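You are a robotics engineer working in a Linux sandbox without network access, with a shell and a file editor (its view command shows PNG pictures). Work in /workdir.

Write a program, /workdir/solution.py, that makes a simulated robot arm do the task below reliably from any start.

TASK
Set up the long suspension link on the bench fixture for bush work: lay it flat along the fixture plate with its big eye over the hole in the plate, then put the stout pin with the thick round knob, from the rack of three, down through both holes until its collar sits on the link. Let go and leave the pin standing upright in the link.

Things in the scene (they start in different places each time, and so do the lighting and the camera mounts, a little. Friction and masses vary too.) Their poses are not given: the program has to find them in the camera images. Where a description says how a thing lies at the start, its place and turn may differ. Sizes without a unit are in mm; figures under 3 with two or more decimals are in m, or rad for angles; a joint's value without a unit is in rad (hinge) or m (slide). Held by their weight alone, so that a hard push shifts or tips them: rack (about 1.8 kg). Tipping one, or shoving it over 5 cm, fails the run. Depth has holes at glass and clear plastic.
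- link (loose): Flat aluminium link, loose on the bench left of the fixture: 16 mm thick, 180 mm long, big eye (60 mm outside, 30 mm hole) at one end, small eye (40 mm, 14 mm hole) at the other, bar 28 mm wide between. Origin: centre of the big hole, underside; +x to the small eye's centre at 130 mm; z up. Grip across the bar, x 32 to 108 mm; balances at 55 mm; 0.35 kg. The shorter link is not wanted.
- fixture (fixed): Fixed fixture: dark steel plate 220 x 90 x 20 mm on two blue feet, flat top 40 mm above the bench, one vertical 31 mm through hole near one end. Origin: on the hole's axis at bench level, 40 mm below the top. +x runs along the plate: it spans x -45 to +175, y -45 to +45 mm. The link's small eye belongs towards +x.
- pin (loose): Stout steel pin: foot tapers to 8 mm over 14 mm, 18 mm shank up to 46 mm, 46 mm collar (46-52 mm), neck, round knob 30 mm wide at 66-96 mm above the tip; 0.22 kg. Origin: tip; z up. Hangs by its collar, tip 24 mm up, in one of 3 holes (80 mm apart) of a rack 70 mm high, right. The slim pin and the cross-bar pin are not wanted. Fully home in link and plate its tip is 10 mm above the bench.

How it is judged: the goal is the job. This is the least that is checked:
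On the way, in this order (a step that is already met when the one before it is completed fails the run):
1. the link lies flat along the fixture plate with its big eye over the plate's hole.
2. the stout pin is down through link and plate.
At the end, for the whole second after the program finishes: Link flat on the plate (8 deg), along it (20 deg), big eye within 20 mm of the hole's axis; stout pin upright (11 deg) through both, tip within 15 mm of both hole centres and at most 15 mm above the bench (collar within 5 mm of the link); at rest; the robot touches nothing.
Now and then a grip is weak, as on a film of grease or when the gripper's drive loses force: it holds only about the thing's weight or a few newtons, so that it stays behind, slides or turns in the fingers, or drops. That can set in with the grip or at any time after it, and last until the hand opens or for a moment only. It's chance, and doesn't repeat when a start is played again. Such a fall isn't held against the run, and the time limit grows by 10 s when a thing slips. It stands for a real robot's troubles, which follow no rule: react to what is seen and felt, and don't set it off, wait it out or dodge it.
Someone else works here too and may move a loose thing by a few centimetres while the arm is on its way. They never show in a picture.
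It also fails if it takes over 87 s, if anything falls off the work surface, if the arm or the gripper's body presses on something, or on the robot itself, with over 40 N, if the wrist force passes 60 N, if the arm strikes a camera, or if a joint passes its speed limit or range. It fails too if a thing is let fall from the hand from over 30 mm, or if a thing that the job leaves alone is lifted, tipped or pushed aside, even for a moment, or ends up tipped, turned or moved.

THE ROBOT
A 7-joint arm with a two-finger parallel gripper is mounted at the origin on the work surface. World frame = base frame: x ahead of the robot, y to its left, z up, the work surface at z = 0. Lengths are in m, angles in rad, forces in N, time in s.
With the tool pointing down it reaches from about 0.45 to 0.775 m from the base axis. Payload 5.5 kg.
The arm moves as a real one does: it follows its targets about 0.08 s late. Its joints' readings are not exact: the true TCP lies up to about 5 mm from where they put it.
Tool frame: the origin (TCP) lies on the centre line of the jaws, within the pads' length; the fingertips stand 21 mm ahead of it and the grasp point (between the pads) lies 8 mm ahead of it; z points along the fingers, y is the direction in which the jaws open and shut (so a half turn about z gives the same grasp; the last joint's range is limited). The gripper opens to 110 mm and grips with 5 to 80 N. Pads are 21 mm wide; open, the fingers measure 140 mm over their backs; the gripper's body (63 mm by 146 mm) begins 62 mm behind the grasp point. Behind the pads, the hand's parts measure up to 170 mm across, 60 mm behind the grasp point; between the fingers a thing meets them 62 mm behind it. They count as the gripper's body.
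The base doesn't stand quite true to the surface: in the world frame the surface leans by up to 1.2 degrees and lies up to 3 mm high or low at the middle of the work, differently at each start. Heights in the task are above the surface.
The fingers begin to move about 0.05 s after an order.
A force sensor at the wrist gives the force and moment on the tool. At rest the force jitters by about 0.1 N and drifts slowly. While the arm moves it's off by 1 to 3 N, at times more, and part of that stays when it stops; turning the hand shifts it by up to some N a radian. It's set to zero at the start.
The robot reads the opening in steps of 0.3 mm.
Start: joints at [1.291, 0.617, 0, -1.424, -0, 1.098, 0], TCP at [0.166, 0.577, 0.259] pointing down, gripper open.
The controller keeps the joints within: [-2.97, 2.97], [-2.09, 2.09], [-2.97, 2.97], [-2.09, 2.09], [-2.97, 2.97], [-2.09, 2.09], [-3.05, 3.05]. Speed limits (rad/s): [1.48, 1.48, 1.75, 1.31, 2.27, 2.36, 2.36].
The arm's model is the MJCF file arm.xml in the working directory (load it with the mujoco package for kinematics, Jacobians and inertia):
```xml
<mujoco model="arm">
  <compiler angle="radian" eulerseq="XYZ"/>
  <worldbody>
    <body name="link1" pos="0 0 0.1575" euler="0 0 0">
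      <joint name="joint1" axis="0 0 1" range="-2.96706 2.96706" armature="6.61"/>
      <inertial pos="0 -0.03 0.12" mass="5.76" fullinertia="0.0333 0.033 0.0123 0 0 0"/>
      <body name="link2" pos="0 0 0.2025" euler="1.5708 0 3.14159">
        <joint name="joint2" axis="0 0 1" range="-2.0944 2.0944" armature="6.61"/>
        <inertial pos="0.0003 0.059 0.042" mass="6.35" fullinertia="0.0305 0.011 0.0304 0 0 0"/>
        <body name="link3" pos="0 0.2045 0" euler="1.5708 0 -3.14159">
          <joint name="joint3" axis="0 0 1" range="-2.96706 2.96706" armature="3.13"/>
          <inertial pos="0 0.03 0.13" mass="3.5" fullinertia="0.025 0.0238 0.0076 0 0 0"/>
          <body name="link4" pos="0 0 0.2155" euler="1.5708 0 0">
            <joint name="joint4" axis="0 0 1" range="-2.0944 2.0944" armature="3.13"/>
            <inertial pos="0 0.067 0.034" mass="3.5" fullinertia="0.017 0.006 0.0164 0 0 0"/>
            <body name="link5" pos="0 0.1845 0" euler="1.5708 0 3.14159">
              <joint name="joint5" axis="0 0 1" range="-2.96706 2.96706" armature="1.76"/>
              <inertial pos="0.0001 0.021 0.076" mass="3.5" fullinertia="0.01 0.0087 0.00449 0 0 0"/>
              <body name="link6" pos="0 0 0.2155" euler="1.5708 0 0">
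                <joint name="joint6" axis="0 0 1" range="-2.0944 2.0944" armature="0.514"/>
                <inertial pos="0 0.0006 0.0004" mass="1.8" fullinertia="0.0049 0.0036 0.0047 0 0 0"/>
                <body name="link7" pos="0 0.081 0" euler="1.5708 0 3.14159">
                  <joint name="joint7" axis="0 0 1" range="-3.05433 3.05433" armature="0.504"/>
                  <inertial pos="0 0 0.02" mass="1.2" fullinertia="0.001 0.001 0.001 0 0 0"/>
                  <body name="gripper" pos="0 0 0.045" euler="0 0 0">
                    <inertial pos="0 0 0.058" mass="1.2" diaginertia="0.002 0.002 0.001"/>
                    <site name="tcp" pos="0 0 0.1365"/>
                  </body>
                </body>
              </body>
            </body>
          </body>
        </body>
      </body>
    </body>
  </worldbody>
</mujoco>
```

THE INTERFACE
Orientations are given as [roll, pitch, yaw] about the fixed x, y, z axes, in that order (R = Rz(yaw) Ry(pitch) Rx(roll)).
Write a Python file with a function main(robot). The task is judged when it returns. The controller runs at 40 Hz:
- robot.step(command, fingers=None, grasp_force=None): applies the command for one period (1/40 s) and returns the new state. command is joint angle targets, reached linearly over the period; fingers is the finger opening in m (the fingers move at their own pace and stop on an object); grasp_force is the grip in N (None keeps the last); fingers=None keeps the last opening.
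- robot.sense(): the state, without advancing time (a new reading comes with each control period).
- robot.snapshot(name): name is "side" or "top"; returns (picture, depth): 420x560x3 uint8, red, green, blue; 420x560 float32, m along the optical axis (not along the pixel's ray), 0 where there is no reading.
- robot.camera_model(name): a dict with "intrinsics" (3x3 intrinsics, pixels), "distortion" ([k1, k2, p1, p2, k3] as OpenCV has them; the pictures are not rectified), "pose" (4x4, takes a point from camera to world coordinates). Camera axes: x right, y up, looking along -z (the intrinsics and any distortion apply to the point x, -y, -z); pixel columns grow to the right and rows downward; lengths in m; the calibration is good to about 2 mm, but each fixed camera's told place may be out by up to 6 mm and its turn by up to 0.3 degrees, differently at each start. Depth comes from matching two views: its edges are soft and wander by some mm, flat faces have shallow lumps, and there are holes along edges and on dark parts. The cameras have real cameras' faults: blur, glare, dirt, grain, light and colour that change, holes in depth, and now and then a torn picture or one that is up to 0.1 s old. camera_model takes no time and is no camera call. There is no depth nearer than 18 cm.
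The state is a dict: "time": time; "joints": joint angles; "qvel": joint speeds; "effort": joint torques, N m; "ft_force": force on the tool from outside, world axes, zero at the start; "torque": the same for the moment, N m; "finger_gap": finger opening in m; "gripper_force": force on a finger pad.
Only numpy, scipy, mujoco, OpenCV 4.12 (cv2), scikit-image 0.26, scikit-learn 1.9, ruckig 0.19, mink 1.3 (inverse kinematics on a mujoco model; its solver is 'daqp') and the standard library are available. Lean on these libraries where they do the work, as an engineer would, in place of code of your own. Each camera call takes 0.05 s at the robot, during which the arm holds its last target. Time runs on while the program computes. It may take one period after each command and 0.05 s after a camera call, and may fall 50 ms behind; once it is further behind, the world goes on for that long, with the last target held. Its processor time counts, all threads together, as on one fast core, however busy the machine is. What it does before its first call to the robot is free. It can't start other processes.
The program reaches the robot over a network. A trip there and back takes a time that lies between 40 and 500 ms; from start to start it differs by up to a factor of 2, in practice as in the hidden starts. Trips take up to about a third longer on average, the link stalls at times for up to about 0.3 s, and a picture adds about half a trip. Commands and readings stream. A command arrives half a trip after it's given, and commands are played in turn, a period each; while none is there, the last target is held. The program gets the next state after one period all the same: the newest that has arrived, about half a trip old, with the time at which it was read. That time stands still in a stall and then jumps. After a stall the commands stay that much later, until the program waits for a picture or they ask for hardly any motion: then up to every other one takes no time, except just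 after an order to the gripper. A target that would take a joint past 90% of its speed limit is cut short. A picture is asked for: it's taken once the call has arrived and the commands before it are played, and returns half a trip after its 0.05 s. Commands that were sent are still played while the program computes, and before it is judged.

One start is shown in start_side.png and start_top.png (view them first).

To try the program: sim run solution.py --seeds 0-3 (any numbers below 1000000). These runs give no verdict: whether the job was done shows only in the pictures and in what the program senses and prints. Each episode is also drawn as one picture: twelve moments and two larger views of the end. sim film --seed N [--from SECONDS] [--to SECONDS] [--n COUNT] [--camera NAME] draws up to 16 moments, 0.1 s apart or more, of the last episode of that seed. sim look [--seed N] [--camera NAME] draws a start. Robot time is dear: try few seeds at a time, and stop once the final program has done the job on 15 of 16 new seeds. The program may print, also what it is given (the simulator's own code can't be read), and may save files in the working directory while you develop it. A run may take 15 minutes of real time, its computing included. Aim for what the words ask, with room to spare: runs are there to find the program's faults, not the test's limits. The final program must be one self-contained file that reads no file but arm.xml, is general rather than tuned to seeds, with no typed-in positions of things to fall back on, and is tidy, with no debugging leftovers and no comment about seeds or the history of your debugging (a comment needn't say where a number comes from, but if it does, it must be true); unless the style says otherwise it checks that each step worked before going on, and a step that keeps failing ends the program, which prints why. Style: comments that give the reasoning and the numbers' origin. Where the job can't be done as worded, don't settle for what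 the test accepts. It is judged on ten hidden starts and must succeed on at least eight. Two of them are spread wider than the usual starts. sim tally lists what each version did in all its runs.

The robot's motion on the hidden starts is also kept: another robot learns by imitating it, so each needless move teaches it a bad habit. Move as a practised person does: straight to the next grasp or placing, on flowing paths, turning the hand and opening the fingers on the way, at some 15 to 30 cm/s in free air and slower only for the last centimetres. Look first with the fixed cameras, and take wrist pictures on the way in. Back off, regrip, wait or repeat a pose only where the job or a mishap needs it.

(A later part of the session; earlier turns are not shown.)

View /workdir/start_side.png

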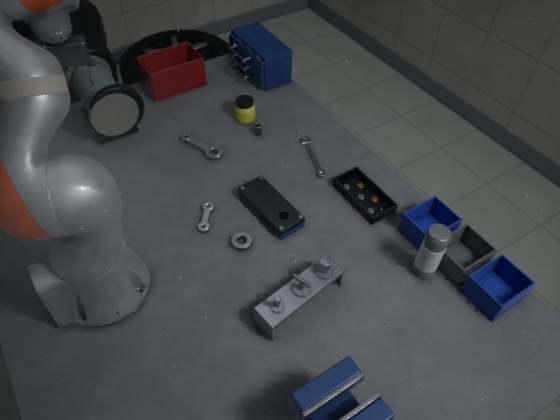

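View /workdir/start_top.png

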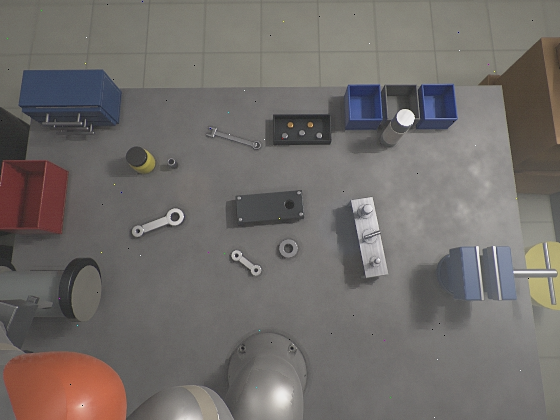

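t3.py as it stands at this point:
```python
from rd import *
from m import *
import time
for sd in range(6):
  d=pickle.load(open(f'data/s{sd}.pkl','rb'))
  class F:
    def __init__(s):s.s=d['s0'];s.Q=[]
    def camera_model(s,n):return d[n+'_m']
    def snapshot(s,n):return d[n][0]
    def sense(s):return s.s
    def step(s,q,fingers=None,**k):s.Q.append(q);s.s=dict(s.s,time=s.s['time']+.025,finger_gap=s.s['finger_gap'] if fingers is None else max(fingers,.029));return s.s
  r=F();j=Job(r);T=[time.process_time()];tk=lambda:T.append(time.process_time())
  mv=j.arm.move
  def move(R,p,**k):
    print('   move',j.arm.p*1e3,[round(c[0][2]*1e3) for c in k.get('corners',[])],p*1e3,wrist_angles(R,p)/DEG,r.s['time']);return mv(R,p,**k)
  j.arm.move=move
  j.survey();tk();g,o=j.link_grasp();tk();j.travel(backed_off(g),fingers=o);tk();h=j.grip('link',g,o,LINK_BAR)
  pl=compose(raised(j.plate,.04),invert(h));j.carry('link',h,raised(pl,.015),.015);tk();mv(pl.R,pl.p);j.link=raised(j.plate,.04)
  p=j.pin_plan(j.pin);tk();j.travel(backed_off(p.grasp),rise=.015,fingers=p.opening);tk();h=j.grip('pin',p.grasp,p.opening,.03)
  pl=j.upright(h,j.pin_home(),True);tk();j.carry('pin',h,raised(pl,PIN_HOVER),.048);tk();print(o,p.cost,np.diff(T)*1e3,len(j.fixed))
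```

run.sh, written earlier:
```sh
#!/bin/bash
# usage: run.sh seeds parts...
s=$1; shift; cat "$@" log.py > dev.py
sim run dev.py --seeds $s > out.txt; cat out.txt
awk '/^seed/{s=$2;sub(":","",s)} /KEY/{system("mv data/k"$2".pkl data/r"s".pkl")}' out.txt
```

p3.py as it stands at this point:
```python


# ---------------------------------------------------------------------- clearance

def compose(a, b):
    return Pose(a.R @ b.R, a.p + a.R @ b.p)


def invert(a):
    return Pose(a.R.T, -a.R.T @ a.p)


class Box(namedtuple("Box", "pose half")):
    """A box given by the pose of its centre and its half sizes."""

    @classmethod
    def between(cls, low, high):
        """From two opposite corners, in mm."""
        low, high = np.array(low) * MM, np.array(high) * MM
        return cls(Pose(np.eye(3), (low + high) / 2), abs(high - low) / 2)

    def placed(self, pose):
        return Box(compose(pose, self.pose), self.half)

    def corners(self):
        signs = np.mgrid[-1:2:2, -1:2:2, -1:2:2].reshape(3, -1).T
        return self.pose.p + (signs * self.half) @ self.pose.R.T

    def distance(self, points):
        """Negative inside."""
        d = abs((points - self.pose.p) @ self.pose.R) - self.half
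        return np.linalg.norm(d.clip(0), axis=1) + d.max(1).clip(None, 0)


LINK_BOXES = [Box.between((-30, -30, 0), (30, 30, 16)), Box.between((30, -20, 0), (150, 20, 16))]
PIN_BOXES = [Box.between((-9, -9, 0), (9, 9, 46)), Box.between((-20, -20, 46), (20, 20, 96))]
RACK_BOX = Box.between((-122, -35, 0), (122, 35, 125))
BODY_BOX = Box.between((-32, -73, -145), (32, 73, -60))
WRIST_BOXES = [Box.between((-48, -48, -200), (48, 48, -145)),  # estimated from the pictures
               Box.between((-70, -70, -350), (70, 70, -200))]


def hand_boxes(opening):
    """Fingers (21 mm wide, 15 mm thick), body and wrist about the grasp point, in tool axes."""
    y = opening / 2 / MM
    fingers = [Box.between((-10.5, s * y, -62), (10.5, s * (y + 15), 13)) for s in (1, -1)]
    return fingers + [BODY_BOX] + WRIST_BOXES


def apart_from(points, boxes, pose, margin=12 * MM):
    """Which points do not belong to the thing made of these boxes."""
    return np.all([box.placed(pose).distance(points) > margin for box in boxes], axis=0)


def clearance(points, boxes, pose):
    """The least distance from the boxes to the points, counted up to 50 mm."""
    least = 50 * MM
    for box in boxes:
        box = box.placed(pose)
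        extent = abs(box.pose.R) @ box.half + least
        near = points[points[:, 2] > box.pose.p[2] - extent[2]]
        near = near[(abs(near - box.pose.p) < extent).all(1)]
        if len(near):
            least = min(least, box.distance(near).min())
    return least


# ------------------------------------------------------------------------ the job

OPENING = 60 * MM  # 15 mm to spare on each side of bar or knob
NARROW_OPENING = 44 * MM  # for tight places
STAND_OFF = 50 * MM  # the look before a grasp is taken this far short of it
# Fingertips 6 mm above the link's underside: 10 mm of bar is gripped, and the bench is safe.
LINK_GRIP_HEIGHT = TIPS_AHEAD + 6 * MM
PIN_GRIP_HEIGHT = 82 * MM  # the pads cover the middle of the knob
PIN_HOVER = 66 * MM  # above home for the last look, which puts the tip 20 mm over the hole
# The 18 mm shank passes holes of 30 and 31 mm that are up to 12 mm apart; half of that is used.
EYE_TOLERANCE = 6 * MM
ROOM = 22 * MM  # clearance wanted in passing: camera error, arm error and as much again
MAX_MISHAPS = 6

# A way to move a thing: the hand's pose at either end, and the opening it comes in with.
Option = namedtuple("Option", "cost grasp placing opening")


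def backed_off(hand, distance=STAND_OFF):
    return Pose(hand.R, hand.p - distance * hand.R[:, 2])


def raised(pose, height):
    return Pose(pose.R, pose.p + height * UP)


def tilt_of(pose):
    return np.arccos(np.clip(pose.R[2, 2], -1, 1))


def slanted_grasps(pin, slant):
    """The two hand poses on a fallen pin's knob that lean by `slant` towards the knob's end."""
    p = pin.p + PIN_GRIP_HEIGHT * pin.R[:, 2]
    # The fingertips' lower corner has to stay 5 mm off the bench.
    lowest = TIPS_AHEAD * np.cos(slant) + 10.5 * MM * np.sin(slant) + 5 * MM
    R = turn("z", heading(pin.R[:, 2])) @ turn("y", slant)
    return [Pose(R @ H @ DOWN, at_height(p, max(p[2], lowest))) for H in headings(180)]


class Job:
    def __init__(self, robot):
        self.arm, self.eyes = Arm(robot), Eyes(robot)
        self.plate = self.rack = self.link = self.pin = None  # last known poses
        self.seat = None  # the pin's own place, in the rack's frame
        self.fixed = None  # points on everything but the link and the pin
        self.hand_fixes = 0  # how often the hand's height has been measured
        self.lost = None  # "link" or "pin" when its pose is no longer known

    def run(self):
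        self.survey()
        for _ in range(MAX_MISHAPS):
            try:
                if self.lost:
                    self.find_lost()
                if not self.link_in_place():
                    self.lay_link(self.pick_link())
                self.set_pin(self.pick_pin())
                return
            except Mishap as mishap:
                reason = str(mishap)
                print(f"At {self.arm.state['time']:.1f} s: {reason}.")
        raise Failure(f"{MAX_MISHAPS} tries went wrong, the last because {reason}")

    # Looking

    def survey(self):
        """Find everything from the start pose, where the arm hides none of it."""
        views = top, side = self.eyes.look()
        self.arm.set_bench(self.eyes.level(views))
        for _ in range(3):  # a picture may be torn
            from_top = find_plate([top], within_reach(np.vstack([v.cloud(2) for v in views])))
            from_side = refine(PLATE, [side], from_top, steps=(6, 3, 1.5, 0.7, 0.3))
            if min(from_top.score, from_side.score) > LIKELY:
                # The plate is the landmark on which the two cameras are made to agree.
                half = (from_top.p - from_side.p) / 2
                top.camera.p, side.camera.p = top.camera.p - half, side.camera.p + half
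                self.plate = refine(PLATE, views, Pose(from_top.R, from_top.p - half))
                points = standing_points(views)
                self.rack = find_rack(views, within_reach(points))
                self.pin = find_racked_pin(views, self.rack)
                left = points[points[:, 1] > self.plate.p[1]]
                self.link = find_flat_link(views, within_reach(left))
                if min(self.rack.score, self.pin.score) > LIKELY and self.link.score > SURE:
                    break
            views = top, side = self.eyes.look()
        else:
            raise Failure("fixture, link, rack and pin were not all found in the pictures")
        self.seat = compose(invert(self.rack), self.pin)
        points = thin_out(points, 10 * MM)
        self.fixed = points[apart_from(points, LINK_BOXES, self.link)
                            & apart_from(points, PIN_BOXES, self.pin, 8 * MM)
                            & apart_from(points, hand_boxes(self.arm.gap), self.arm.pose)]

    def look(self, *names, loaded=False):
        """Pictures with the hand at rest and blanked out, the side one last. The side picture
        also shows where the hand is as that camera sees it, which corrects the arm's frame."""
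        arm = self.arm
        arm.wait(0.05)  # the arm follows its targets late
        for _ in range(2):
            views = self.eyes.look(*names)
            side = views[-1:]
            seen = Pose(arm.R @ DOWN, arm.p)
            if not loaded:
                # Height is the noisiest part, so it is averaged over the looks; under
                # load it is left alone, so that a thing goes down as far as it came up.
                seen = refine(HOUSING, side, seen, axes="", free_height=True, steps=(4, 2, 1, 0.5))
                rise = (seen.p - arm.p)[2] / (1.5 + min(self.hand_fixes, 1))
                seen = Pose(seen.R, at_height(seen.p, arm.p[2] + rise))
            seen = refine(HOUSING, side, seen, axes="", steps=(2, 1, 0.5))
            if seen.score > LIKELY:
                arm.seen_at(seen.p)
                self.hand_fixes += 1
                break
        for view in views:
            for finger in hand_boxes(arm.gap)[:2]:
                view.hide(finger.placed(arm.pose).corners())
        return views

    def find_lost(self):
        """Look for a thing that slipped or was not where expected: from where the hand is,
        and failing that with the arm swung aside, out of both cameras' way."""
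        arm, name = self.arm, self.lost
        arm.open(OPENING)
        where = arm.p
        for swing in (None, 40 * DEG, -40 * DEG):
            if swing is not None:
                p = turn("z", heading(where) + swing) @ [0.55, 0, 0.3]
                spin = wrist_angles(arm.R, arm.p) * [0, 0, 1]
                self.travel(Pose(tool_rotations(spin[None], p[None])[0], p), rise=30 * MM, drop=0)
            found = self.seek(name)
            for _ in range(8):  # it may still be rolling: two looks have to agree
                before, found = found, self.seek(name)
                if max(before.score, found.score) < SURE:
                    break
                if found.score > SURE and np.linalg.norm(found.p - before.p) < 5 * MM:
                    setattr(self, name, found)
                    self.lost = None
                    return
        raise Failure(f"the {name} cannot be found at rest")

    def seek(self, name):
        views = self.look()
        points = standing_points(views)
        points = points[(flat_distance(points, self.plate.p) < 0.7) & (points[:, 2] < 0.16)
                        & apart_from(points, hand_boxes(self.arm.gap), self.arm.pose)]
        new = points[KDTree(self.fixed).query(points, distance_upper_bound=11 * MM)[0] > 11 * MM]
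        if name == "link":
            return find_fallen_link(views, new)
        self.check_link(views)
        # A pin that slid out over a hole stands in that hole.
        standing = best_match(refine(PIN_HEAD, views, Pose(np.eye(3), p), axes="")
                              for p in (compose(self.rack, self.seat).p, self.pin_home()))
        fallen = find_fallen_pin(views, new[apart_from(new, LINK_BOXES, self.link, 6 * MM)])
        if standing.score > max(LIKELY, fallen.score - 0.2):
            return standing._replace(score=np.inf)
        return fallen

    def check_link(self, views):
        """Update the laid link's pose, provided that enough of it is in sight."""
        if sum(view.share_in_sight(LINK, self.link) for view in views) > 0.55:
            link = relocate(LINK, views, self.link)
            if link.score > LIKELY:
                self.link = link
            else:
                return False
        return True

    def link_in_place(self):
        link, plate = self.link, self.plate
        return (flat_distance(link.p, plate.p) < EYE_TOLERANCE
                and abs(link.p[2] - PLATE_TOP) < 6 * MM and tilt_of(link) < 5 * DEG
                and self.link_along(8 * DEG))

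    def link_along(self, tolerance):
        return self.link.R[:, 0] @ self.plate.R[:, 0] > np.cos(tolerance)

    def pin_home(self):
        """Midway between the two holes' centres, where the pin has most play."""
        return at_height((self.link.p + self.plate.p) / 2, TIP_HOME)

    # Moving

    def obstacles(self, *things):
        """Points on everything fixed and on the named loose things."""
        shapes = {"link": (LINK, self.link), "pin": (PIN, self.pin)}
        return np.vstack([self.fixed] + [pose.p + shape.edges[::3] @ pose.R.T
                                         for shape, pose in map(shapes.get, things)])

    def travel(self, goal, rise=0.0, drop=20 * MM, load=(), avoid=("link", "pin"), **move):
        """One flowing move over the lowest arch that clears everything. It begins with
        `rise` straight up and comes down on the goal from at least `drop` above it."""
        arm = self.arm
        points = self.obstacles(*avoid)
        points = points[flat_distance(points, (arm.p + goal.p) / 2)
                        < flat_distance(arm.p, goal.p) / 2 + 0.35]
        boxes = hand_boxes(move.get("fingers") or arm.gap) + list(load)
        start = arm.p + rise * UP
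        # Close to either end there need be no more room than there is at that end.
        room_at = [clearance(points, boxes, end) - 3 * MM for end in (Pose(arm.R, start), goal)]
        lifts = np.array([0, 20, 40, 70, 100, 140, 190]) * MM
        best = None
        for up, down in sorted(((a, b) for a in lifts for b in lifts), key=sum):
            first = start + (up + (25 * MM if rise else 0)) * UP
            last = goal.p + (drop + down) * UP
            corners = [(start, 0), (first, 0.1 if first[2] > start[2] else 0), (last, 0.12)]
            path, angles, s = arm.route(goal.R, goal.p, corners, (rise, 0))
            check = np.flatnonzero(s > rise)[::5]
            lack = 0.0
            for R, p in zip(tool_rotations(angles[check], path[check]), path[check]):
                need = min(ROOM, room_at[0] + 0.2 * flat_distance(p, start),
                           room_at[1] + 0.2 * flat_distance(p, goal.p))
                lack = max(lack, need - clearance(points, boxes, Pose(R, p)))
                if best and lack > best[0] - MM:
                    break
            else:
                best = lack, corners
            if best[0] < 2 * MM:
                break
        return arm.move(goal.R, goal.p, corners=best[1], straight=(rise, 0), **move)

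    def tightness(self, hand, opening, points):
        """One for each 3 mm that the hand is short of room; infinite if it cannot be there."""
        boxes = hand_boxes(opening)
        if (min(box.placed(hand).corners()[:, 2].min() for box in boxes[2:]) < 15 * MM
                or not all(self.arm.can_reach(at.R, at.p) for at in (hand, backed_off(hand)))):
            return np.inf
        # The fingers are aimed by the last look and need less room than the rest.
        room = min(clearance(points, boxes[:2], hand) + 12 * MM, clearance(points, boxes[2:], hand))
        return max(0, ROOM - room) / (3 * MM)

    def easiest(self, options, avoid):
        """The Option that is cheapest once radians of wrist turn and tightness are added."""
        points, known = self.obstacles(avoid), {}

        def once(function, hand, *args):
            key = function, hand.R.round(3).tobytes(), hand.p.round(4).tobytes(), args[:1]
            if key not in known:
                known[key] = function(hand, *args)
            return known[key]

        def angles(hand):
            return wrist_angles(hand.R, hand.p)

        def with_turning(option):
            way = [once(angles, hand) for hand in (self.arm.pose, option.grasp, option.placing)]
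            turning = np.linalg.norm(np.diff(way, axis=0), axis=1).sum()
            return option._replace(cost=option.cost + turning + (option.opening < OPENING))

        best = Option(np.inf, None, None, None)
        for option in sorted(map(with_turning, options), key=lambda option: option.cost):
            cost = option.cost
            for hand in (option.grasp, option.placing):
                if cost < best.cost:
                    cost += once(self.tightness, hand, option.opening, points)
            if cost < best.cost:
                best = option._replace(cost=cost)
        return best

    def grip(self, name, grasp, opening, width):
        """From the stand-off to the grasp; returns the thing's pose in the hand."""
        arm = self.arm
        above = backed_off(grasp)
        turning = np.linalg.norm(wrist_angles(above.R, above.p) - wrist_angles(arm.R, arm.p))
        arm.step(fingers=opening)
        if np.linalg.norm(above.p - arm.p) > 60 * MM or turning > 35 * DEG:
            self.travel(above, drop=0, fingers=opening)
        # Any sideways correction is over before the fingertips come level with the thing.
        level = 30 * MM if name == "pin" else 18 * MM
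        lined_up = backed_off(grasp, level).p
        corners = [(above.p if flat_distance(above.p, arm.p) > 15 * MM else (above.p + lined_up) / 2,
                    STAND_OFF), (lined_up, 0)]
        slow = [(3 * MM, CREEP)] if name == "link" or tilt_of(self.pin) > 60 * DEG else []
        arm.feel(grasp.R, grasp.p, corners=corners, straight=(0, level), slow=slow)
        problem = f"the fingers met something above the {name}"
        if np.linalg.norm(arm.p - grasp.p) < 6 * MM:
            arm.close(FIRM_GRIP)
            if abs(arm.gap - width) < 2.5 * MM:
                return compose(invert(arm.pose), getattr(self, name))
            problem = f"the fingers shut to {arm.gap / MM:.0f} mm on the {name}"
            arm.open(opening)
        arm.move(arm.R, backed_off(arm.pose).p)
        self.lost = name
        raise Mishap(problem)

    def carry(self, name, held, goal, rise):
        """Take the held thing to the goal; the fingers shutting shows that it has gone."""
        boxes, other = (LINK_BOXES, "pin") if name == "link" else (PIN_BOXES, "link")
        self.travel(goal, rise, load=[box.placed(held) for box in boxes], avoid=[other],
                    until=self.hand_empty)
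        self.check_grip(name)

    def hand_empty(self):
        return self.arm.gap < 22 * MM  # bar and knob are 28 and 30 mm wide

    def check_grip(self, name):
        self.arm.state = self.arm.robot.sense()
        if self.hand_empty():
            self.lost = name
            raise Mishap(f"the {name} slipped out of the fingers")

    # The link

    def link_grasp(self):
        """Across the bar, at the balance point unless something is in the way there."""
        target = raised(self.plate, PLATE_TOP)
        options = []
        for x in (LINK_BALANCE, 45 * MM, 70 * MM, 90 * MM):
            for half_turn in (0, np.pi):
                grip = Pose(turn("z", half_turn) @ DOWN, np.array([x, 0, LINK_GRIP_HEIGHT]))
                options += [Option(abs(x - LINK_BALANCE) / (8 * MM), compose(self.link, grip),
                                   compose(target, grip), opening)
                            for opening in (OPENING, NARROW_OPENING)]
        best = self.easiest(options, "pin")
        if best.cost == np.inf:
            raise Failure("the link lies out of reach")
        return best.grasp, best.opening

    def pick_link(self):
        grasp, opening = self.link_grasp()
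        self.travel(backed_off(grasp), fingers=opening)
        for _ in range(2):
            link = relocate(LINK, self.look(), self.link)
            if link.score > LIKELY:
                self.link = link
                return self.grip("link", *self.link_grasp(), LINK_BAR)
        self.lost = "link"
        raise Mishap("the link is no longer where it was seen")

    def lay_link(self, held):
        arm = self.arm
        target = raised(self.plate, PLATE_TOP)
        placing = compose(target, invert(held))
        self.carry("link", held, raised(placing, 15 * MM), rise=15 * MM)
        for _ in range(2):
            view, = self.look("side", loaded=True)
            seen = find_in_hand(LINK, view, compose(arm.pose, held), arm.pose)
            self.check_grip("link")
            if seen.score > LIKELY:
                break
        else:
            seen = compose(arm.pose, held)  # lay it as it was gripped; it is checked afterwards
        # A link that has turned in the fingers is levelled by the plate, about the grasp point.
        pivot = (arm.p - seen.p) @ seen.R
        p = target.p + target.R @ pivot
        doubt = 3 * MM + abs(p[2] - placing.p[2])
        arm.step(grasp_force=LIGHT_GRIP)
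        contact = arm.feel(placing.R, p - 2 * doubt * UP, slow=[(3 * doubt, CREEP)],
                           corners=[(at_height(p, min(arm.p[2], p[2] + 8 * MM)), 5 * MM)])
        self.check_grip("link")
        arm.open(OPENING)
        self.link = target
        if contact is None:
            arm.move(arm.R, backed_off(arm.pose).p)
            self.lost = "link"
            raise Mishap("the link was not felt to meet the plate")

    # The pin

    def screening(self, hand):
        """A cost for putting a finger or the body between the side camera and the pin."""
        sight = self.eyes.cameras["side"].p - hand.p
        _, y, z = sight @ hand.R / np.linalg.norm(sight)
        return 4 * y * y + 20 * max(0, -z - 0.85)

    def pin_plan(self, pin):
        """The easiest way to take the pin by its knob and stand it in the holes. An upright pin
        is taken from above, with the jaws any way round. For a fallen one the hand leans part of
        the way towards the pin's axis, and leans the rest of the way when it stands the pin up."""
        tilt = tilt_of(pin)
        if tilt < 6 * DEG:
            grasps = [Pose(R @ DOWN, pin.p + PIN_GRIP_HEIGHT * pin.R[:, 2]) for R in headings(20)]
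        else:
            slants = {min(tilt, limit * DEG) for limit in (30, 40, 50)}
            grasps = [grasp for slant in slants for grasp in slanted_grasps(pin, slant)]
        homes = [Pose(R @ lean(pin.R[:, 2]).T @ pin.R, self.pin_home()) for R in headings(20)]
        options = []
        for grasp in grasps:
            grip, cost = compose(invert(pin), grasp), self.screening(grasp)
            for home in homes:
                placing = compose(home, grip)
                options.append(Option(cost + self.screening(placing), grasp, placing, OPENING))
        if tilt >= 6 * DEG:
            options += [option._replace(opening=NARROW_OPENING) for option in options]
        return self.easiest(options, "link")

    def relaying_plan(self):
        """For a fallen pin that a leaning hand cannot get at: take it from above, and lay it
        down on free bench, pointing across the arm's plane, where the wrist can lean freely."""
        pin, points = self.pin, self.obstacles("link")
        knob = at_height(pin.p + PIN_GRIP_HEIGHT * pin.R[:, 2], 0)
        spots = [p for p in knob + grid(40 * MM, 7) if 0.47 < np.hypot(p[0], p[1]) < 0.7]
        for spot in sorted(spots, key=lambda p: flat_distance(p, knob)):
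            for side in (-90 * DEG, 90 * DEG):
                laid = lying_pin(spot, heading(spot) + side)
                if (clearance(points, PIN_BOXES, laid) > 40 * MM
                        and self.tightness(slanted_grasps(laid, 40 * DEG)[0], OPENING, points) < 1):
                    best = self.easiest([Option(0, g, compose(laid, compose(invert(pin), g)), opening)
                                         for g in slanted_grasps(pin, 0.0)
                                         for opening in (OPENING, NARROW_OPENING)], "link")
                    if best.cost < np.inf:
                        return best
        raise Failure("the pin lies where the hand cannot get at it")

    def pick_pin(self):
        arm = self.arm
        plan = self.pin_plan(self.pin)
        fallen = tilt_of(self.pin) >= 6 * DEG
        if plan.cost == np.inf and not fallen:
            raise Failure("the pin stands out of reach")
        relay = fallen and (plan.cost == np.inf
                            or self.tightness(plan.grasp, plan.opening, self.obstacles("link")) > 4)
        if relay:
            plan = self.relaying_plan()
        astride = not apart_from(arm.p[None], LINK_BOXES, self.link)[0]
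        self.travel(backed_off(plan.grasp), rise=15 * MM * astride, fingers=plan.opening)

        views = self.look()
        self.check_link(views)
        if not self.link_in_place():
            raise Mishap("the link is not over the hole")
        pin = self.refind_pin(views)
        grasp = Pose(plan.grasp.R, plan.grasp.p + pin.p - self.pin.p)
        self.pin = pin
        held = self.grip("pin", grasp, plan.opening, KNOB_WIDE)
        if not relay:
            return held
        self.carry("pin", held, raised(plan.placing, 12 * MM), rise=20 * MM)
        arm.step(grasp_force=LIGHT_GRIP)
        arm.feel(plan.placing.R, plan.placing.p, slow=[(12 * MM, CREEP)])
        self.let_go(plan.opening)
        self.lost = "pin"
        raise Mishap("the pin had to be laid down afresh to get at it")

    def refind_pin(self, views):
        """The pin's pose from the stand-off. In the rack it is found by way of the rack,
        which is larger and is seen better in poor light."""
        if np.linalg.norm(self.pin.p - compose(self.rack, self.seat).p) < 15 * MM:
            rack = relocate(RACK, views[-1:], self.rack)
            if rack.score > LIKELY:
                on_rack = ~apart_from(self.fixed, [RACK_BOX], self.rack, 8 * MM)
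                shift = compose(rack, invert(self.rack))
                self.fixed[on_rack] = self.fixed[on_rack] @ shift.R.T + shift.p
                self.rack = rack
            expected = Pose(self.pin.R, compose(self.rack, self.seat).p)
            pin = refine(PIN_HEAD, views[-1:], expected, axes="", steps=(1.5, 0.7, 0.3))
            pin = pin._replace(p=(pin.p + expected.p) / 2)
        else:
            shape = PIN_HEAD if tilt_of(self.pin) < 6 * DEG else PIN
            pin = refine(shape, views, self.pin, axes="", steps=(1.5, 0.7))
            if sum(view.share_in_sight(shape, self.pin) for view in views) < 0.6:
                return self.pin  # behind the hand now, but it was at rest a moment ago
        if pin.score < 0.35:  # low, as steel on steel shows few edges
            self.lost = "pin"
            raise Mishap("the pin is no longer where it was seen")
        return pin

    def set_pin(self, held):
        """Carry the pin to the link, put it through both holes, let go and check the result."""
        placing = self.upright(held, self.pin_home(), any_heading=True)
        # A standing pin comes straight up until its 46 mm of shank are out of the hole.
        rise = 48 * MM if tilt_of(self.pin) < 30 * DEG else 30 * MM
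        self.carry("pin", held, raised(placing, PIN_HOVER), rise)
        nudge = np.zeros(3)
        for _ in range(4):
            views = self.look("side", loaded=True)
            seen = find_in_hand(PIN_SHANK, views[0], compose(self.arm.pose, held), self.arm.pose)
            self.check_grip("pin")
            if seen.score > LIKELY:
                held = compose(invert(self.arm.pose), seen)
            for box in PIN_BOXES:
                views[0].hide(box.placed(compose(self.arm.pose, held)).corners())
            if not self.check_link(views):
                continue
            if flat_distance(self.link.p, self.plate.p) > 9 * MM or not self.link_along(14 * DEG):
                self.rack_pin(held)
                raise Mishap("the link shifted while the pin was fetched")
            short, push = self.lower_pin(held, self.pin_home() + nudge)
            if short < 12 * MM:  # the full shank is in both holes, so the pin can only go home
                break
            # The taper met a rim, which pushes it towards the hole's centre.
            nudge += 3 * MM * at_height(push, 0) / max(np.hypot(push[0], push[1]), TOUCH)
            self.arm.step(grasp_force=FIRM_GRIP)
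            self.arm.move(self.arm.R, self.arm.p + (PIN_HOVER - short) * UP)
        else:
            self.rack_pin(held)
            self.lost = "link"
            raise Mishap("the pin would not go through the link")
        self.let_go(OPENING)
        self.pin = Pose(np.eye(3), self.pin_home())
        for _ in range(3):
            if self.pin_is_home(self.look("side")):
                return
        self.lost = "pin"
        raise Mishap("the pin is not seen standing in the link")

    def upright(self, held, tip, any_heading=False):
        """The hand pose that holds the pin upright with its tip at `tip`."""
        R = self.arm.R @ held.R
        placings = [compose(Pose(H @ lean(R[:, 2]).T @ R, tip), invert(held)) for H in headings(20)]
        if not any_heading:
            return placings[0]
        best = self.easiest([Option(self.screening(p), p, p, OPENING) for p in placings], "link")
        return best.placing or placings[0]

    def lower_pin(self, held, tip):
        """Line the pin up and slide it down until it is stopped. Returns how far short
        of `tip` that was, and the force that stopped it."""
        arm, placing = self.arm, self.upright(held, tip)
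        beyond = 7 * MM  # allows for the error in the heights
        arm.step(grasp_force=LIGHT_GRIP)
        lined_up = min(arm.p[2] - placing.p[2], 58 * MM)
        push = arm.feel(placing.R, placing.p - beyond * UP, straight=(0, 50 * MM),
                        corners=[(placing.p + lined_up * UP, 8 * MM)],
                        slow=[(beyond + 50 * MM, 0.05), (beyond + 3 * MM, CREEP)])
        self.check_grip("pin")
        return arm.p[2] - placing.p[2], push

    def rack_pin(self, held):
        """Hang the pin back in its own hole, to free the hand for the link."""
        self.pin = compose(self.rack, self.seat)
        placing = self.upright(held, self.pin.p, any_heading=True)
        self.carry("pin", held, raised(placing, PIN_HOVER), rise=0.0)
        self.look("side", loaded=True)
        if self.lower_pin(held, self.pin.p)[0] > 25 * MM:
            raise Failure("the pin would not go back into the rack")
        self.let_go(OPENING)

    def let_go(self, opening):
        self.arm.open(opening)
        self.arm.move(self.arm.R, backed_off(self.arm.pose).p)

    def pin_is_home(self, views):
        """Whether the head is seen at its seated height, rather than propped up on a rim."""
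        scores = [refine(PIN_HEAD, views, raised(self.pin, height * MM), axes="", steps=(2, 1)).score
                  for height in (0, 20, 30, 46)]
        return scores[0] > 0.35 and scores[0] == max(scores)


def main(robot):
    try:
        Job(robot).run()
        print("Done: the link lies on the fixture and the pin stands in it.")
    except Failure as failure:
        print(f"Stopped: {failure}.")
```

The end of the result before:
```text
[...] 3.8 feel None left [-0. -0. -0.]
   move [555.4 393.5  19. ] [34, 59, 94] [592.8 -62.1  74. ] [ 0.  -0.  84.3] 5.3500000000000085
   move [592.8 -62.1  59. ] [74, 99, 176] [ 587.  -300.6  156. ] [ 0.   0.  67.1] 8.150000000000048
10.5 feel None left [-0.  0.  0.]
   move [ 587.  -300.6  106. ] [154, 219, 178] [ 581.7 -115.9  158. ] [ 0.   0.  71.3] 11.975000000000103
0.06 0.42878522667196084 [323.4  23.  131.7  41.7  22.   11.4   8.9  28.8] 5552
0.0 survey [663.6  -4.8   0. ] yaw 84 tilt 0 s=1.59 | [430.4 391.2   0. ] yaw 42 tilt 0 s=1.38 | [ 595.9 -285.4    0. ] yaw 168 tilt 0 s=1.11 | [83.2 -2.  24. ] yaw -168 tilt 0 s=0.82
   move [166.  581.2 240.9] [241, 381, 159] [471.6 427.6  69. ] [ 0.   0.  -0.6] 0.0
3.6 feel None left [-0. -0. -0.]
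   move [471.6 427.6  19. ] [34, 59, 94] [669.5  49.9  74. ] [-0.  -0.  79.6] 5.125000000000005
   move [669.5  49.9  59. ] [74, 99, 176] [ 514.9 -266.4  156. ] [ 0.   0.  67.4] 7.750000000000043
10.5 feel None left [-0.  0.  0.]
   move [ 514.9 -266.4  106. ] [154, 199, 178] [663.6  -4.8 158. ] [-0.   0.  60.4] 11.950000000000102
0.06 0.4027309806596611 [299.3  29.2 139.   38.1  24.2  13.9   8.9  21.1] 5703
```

```bash
cd /workdir; python - <<'E'
s=open('p3.py').read()
a=s.index("        lifts = np.array");b=s.index("            path, angles, s = arm.route")
s=s[:a]+'''        best = None
        for corners in arches(start, 25 * MM if rise else 0, goal.p, drop):
'''+s[b:]
s=s.replace("over the lowest arch","over the shortest arch")
s=s.replace('''

def slanted_grasps''','''

def arches(start, climb, end, drop):
    """Corners for ways from start to end, shortest first: up (straight up if `climb` is asked
    for, else on a slope), level for a share of the way, on to above the end, and down."""
    ways = []
    across = at_height(end - start, 0)
    for up in np.array([0, 15, 30, 55, 90, 150]) * MM:
        top = start + (climb + up) * UP
        for down in np.array([0, 20, 45, 80, 130, 200]) * MM:
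            last = end + (drop + down) * UP
            for share in (0, 0.5, 0.75) if top[2] > last[2] + 30 * MM else (0,):
                knots = [top if climb else top + 0.15 * across]
                knots += [top + share * across] * (share > 0) + [last]
                length = np.linalg.norm(np.diff([start, *knots, end], axis=0), axis=1).sum()
                ways.append((length, [(start, 0)] + [(knot, 0.1) for knot in knots]))
    return [corners for _, corners in sorted(ways, key=lambda way: way[0])]


def slanted_grasps''')
open('p3.py','w').write(s)
E
cat p1.py p2.py p3.py dbg.py > m.py; python t3.py | grep -E "move \[1|^0.06"; ./run.sh 0-3 p1.py p2.py p3.py dbg.py
```

```text
   move [164.8 579.6 241.6] [242, 257, 257, 89] [506.2 274.7  69. ] [ 0.   0.  51.8] 0.0
0.06 0.4292386803159481 [338.3  27.   53.6  47.9  22.5  11.6   9.1  11.5] 5680
   move [161.4 576.9 242.2] [242, 392, 134] [426.7 397.1  69. ] [  0.    0.  -56.7] 0.0
0.06 0.5316862051874554 [296.4  20.3 152.2  45.1  24.   16.8   8.6  57.6] 5917
   move [167.2 580.4 243.1] [243, 393, 89] [584.1 407.8  69. ] [0. 0. 4.] 0.0
0.06 0.3830807588073702 [327.6  22.3 170.2  50.7  23.8  11.1   8.9  14.4] 5661
   move [171.  576.9 259.8] [260, 260, 260, 89] [527.2 254.8  69. ] [  0.    0.  -74.3] 0.0
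0.06 0.520169671222417 [286.4  26.2  45.8  29.9  22.1  13.3   8.7  28.4] 5407
   move [162.7 576.1 246.4] [246, 301, 301, 89] [555.4 393.5  69. ] [  0.    0.  -36.6] 0.0
0.06 0.42878522665368346 [339.6  23.8  92.7  44.3  25.   12.7   9.4  27. ] 5552
   move [166.  581.2 240.9] [241, 391, 134] [471.6 427.6  69. ] [ 0.   0.  -0.6] 0.0
0.06 0.4027309806595794 [313.8  30.2 159.3  41.7  25.8  15.9  10.2  22.7] 5703
seed 0: ran (16.54 s, 0.3 s of it while the program computed)
  peaks (forces smoothed over 0.04 s; joint_speed as a share of its limit): {'wrist_N': 21.59, 'joint_speed': 0.34}
  printed:
    KEY 891841
    0.5 survey [ 569.4 -173.6    0. ] yaw 76 tilt 0 s=1.70 | [496.9 220.5   0. ] yaw 80 tilt 0 s=1.39 | [ 584.3 -365.6    0. ] yaw 146 tilt 0 s=1.25 | [80.3  3.  24. ] yaw -146 tilt 0 s=0.93
    3.2 seen_at [-6.5 -3.5 -1.3]
    3.2 relocate link [0.5 1.3 0. ] yaw 2 tilt 0 s=1.18
    4.2 feel None left [-0. -0. -0.]
    6.8 seen_at [0.5 2.  0. ]
    6.8 find_in_hand [-2.1 -2.1  0. ] yaw 76 tilt 0 s=1.54
    7.5 feel [-1.6  0.1  7.4] left [-0.1  0.   6.7]
    9.6 seen_at [ 1.  -0.5  1.6]
    9.6 relocate link [2.3 2.5 0. ] yaw -1 tilt 0 s=1.65
    9.7 relocate rack [ 4.6 -2.8  0. ] yaw 1 tilt 0 s=1.34
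    9.7 refind_pin [ 2.6 -3.   0. ] yaw 0 tilt 0 s=0.79
    10.4 feel None left [-0.  0.  0.]
    12.4 seen_at [-1. -1.  0.]
    12.4 find_in_hand [4.5 6.  0. ] yaw 20 tilt 0 s=1.17
    12.4 relocate link [-0.8 -2.   0. ] yaw 1 tilt 0 s=1.30
    14.1 feel [-2.4  1.  12.4] left [-0.1  0.   6.8]
    15.2 seen_at [-0.5  1.5  0.2]
    15.2 pin_is_home [np.float64(1.04), np.float64(0.48), np.float64(0.46), np.float64(0.22)]
    Done: the link lies on the fixture and the pin stands in it.
seed 1: ran (19.71 s, 0.42 s of it while the program computed)
  peaks (forces smoothed over 0.04 s; joint_speed as a share of its limit): {'wrist_N': 23.1, 'joint_speed': 0.7}
  printed:
    KEY 716876
    0.6 survey [481.3  49.3   0. ] yaw 103 tilt 0 s=1.59 | [373.3 410.2   0. ] yaw -14 tilt 0 s=1.30 | [ 395.3 -312.     0. ] yaw 7 tilt 0 s=1.47 | [76.8 -2.3 24. ] yaw -7 tilt 0 s=0.94
    3.8 seen_at [-4.5 -4.5  0. ]
    3.8 relocate link [ 1.3 -0.8  0. ] yaw 0 tilt 0 s=1.12
    4.8 feel None left [-0. -0. -0.]
    7.8 seen_at [-3.  3. -0.]
    7.8 find_in_hand [-1.5  2.2  0. ] yaw 103 tilt 0 s=1.16
    8.6 feel [-1.5 -0.7  5.1] left [-0.1 -0.   6.3]
    11.6 seen_at [-0.5  1.5  1.6]
    11.6 relocate link [0.9 0.9 0. ] yaw -1 tilt 0 s=1.55
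    11.6 relocate rack [-2.2 -1.1  0. ] yaw -1 tilt 0 s=1.22
    11.6 refind_pin [-1.  -1.7  0. ] yaw 0 tilt 0 s=1.04
    12.4 feel None left [-0.  0.  0.]
    15.2 seen_at [ 1.  -2.5  0. ]
    15.2 find_in_hand [-1.8  0.8  0. ] yaw 40 tilt 0 s=0.85
    15.2 relocate link [-0.9 -1.9  0. ] yaw 0 tilt 0 s=1.28
    17.1 feel [-4.2 -0.4 21.4] left [-0.  -0.   5.6]
    18.4 seen_at [ 0.5 -1.5 -0.4]
    18.4 pin_is_home [np.float64(0.87), np.float64(0.36), np.float64(0.34), np.float64(-0.01)]
    Done: the link lies on the fixture and the pin stands in it.
seed 2: ran (18.54 s, 0.48 s of it while the program computed)
  peaks (forces smoothed over 0.04 s; joint_speed as a share of its limit): {'wrist_N': 20.57, 'joint_speed': 0.65}; upsets: ['link was moved 19 mm at 2.9 s']
  printed:
    KEY 157296
    0.6 survey [ 499.7 -175.8    0. ] yaw 78 tilt 0 s=1.65 | [541.3 373.3   0. ] yaw 39 tilt 0 s=1.45 | [ 504.4 -286.     0. ] yaw 174 tilt 0 s=1.40 | [-80.    0.4  24. ] yaw -174 tilt 0 s=0.93
    4.0 seen_at [-1.  -4.   1.7]
    4.0 relocate link [ 16.2 -10.9   0. ] yaw 0 tilt 0 s=1.01
    5.2 feel None left [-0. -0. -0.]
    8.4 seen_at [ 0.   5.5 -0. ]
    8.4 find_in_hand [ 0.7 -2.2 -0. ] yaw 78 tilt 0 s=1.41
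    9.2 feel [-1.8  0.3  8.4] left [-0.1  0.   5.7]
    11.4 seen_at [ 1.  -1.  -0.6]
    11.4 relocate link [1.3 1.  0. ] yaw -1 tilt 0 s=1.63
    11.5 relocate rack [-0.4 -0.3  0. ] yaw -0 tilt 0 s=1.45
    11.5 refind_pin [-1.2 -1.5  0. ] yaw 0 tilt 0 s=1.06
    12.2 feel None left [-0.  0.  0.]
    14.2 seen_at [0. 1. 0.]
    14.2 find_in_hand [3.2 1.7 0. ] yaw -0 tilt 0 s=0.98
    14.2 relocate link [-1.6 -0.7  0. ] yaw 1 tilt 0 s=1.29
    16.0 feel [-3.   0.9 16.5] left [-0.   0.   6.2]
    17.2 seen_at [ 1.   1.  -0.8]
    17.2 pin_is_home [np.float64(1.06), np.float64(0.5), np.float64(0.44), np.float64(0.18)]
    Done: the link lies on the fixture and the pin stands in it.
seed 3: ran (18.18 s, 0.33 s of it while the program computed)
  peaks (forces smoothed over 0.04 s; joint_speed as a share of its limit): {'wrist_N': 22.44, 'joint_speed': 0.7}; upsets: ['link was moved 25 mm at 1.8 s']
  printed:
    KEY 86764
    0.5 survey [616.9 -47.4   0. ] yaw 92 tilt 0 s=1.54 | [490.8 296.    0. ] yaw -49 tilt 0 s=1.52 | [ 448.3 -234.     0. ] yaw 12 tilt 0 s=1.36 | [-1.1 -1.3 24. ] yaw -12 tilt 0 s=0.95
    3.4 seen_at [ 0.5 -4.   0.7]
    3.4 relocate link [-12.7  22.2   0. ] yaw -0 tilt 0 s=1.11
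    4.6 feel None left [-0. -0. -0.]
    7.7 seen_at [ 0.5  3.  -0. ]
    7.7 find_in_hand [0.3 4.9 0. ] yaw 92 tilt 0 s=1.12
    8.6 feel [-1.4  0.5  6.7] left [-0.1 -0.   4.9]
    11.0 seen_at [-1.5  3.   0.8]
    11.0 relocate link [-2.6 -1.5  0. ] yaw -0 tilt 0 s=1.49
    11.1 relocate rack [0.9 0.3 0. ] yaw -1 tilt 0 s=1.42
    11.1 refind_pin [ 2.4  0.9 -0. ] yaw 0 tilt 0 s=0.95
    11.8 feel None left [-0.  0.  0.]
    14.1 seen_at [-1.5 -2.5  0. ]
    14.1 find_in_hand [-4.4  0.8  0. ] yaw 0 tilt 0 s=0.83
    14.1 relocate link [0.5 1.2 0. ] yaw 1 tilt 0 s=1.42
    15.7 feel [-2.1 -1.1  7.4] left [-0.2  0.   8.2]
    16.9 seen_at [ 0.5 -1.5 -0.2]
    16.9 pin_is_home [np.float64(1.21), np.float64(0.3), np.float64(0.42), np.float64(0.21)]
    Done: the link lies on the fixture and the pin stands in it.
seed 0 drawn, picture: /workdir/pics/film_20_0.png
seed 1 drawn, picture: /workdir/pics/film_20_1.png
seed 2 drawn, picture: /workdir/pics/film_20_2.png
seed 3 drawn, picture: /workdir/pics/film_20_3.png
4 run
```

View /workdir/pics/film_20_2.png

```bash
cd /workdir; cat > t7.py <<'E'
exec(open('t3.py').read().split("  mv=j")[0]+'''  j.survey();P=j.fixed;P=P[(P[:,2]>.232)&(flat_distance(P,j.arm.p)<.3)];print(P*1e3)''')
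E
python t7.py | cut -c1-60|head -70
```

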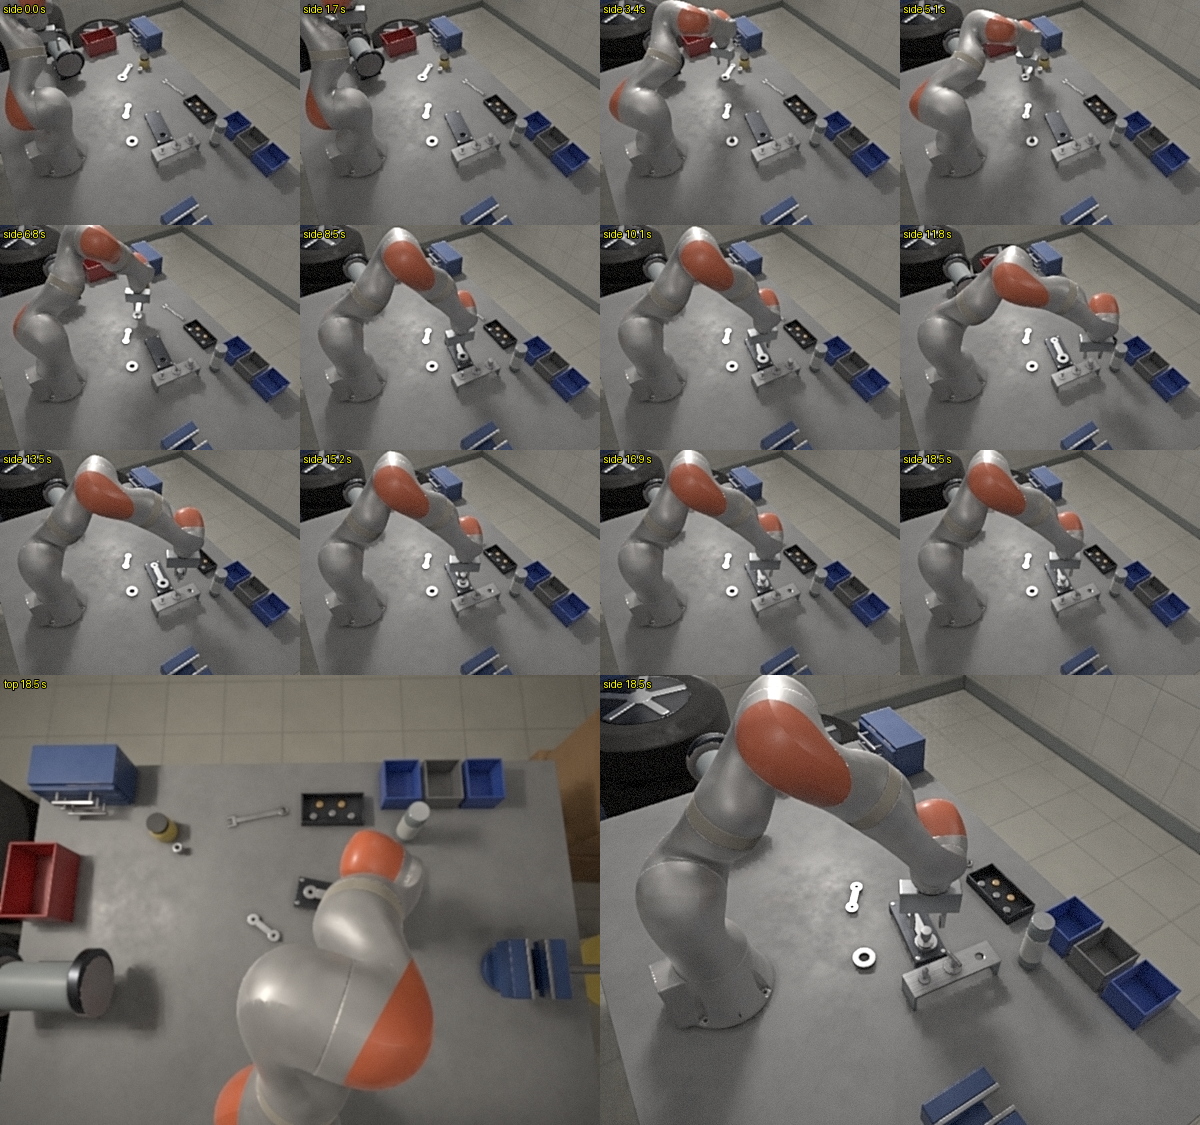

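```text
0.0 survey [ 569.4 -173.6    0. ] yaw 76 tilt 0 s=1.70 | [49
[[258.1 694.4 236.7]
 [274.7 755.8 236.9]
 [240.2 643.7 259.8]
 [247.8 652.7 266.6]
 [122.5 586.8 274.2]
 [238.1 584.2 278.7]
 [245.3 585.9 270.9]
 [125.5 580.6 288.8]]
0.0 survey [481.3  49.3   0. ] yaw 103 tilt 0 s=1.59 | [373.
[[228.4 596.5 238.6]
 [266.5 757.9 233.6]
 [268.3 762.3 236.5]
 [225.6 583.7 243.3]
 [174.6 602.5 272.1]
 [230.4 611.8 274.3]
 [173.5 585.1 284.8]]
0.0 survey [ 499.7 -175.8    0. ] yaw 78 tilt 0 s=1.65 | [54
[[116.9 573.9 254.3]
 [119.2 568.3 272.8]
 [249.5 576.7 289.3]
 [252.6 574.3 288. ]
 [201.6 582.9 286.4]
 [252.2 562.9 297.1]]
0.0 survey [616.9 -47.4   0. ] yaw 92 tilt 0 s=1.54 | [490.8
[[226.2 593.1 234.3]
 [245.4 589.4 243. ]
 [178.3 652.6 243.9]
 [112.7 565.  274. ]
 [253.4 586.4 275.1]
 [252.1 576.5 292.3]]
0.0 survey [ 581.7 -115.9    0. ] yaw 78 tilt 0 s=1.49 | [50
[[243.6 574.2 275.9]
 [114.7 567.1 293.2]]
0.0 survey [663.6  -4.8   0. ] yaw 84 tilt 0 s=1.59 | [430.4
[[236.2 593.2 245.1]
 [240.  632.7 243.3]
 [275.6 752.5 243.3]
 [117.  563.6 287. ]
 [184.6 575.2 288. ]
 [104.2 785.2 293.6]]
```

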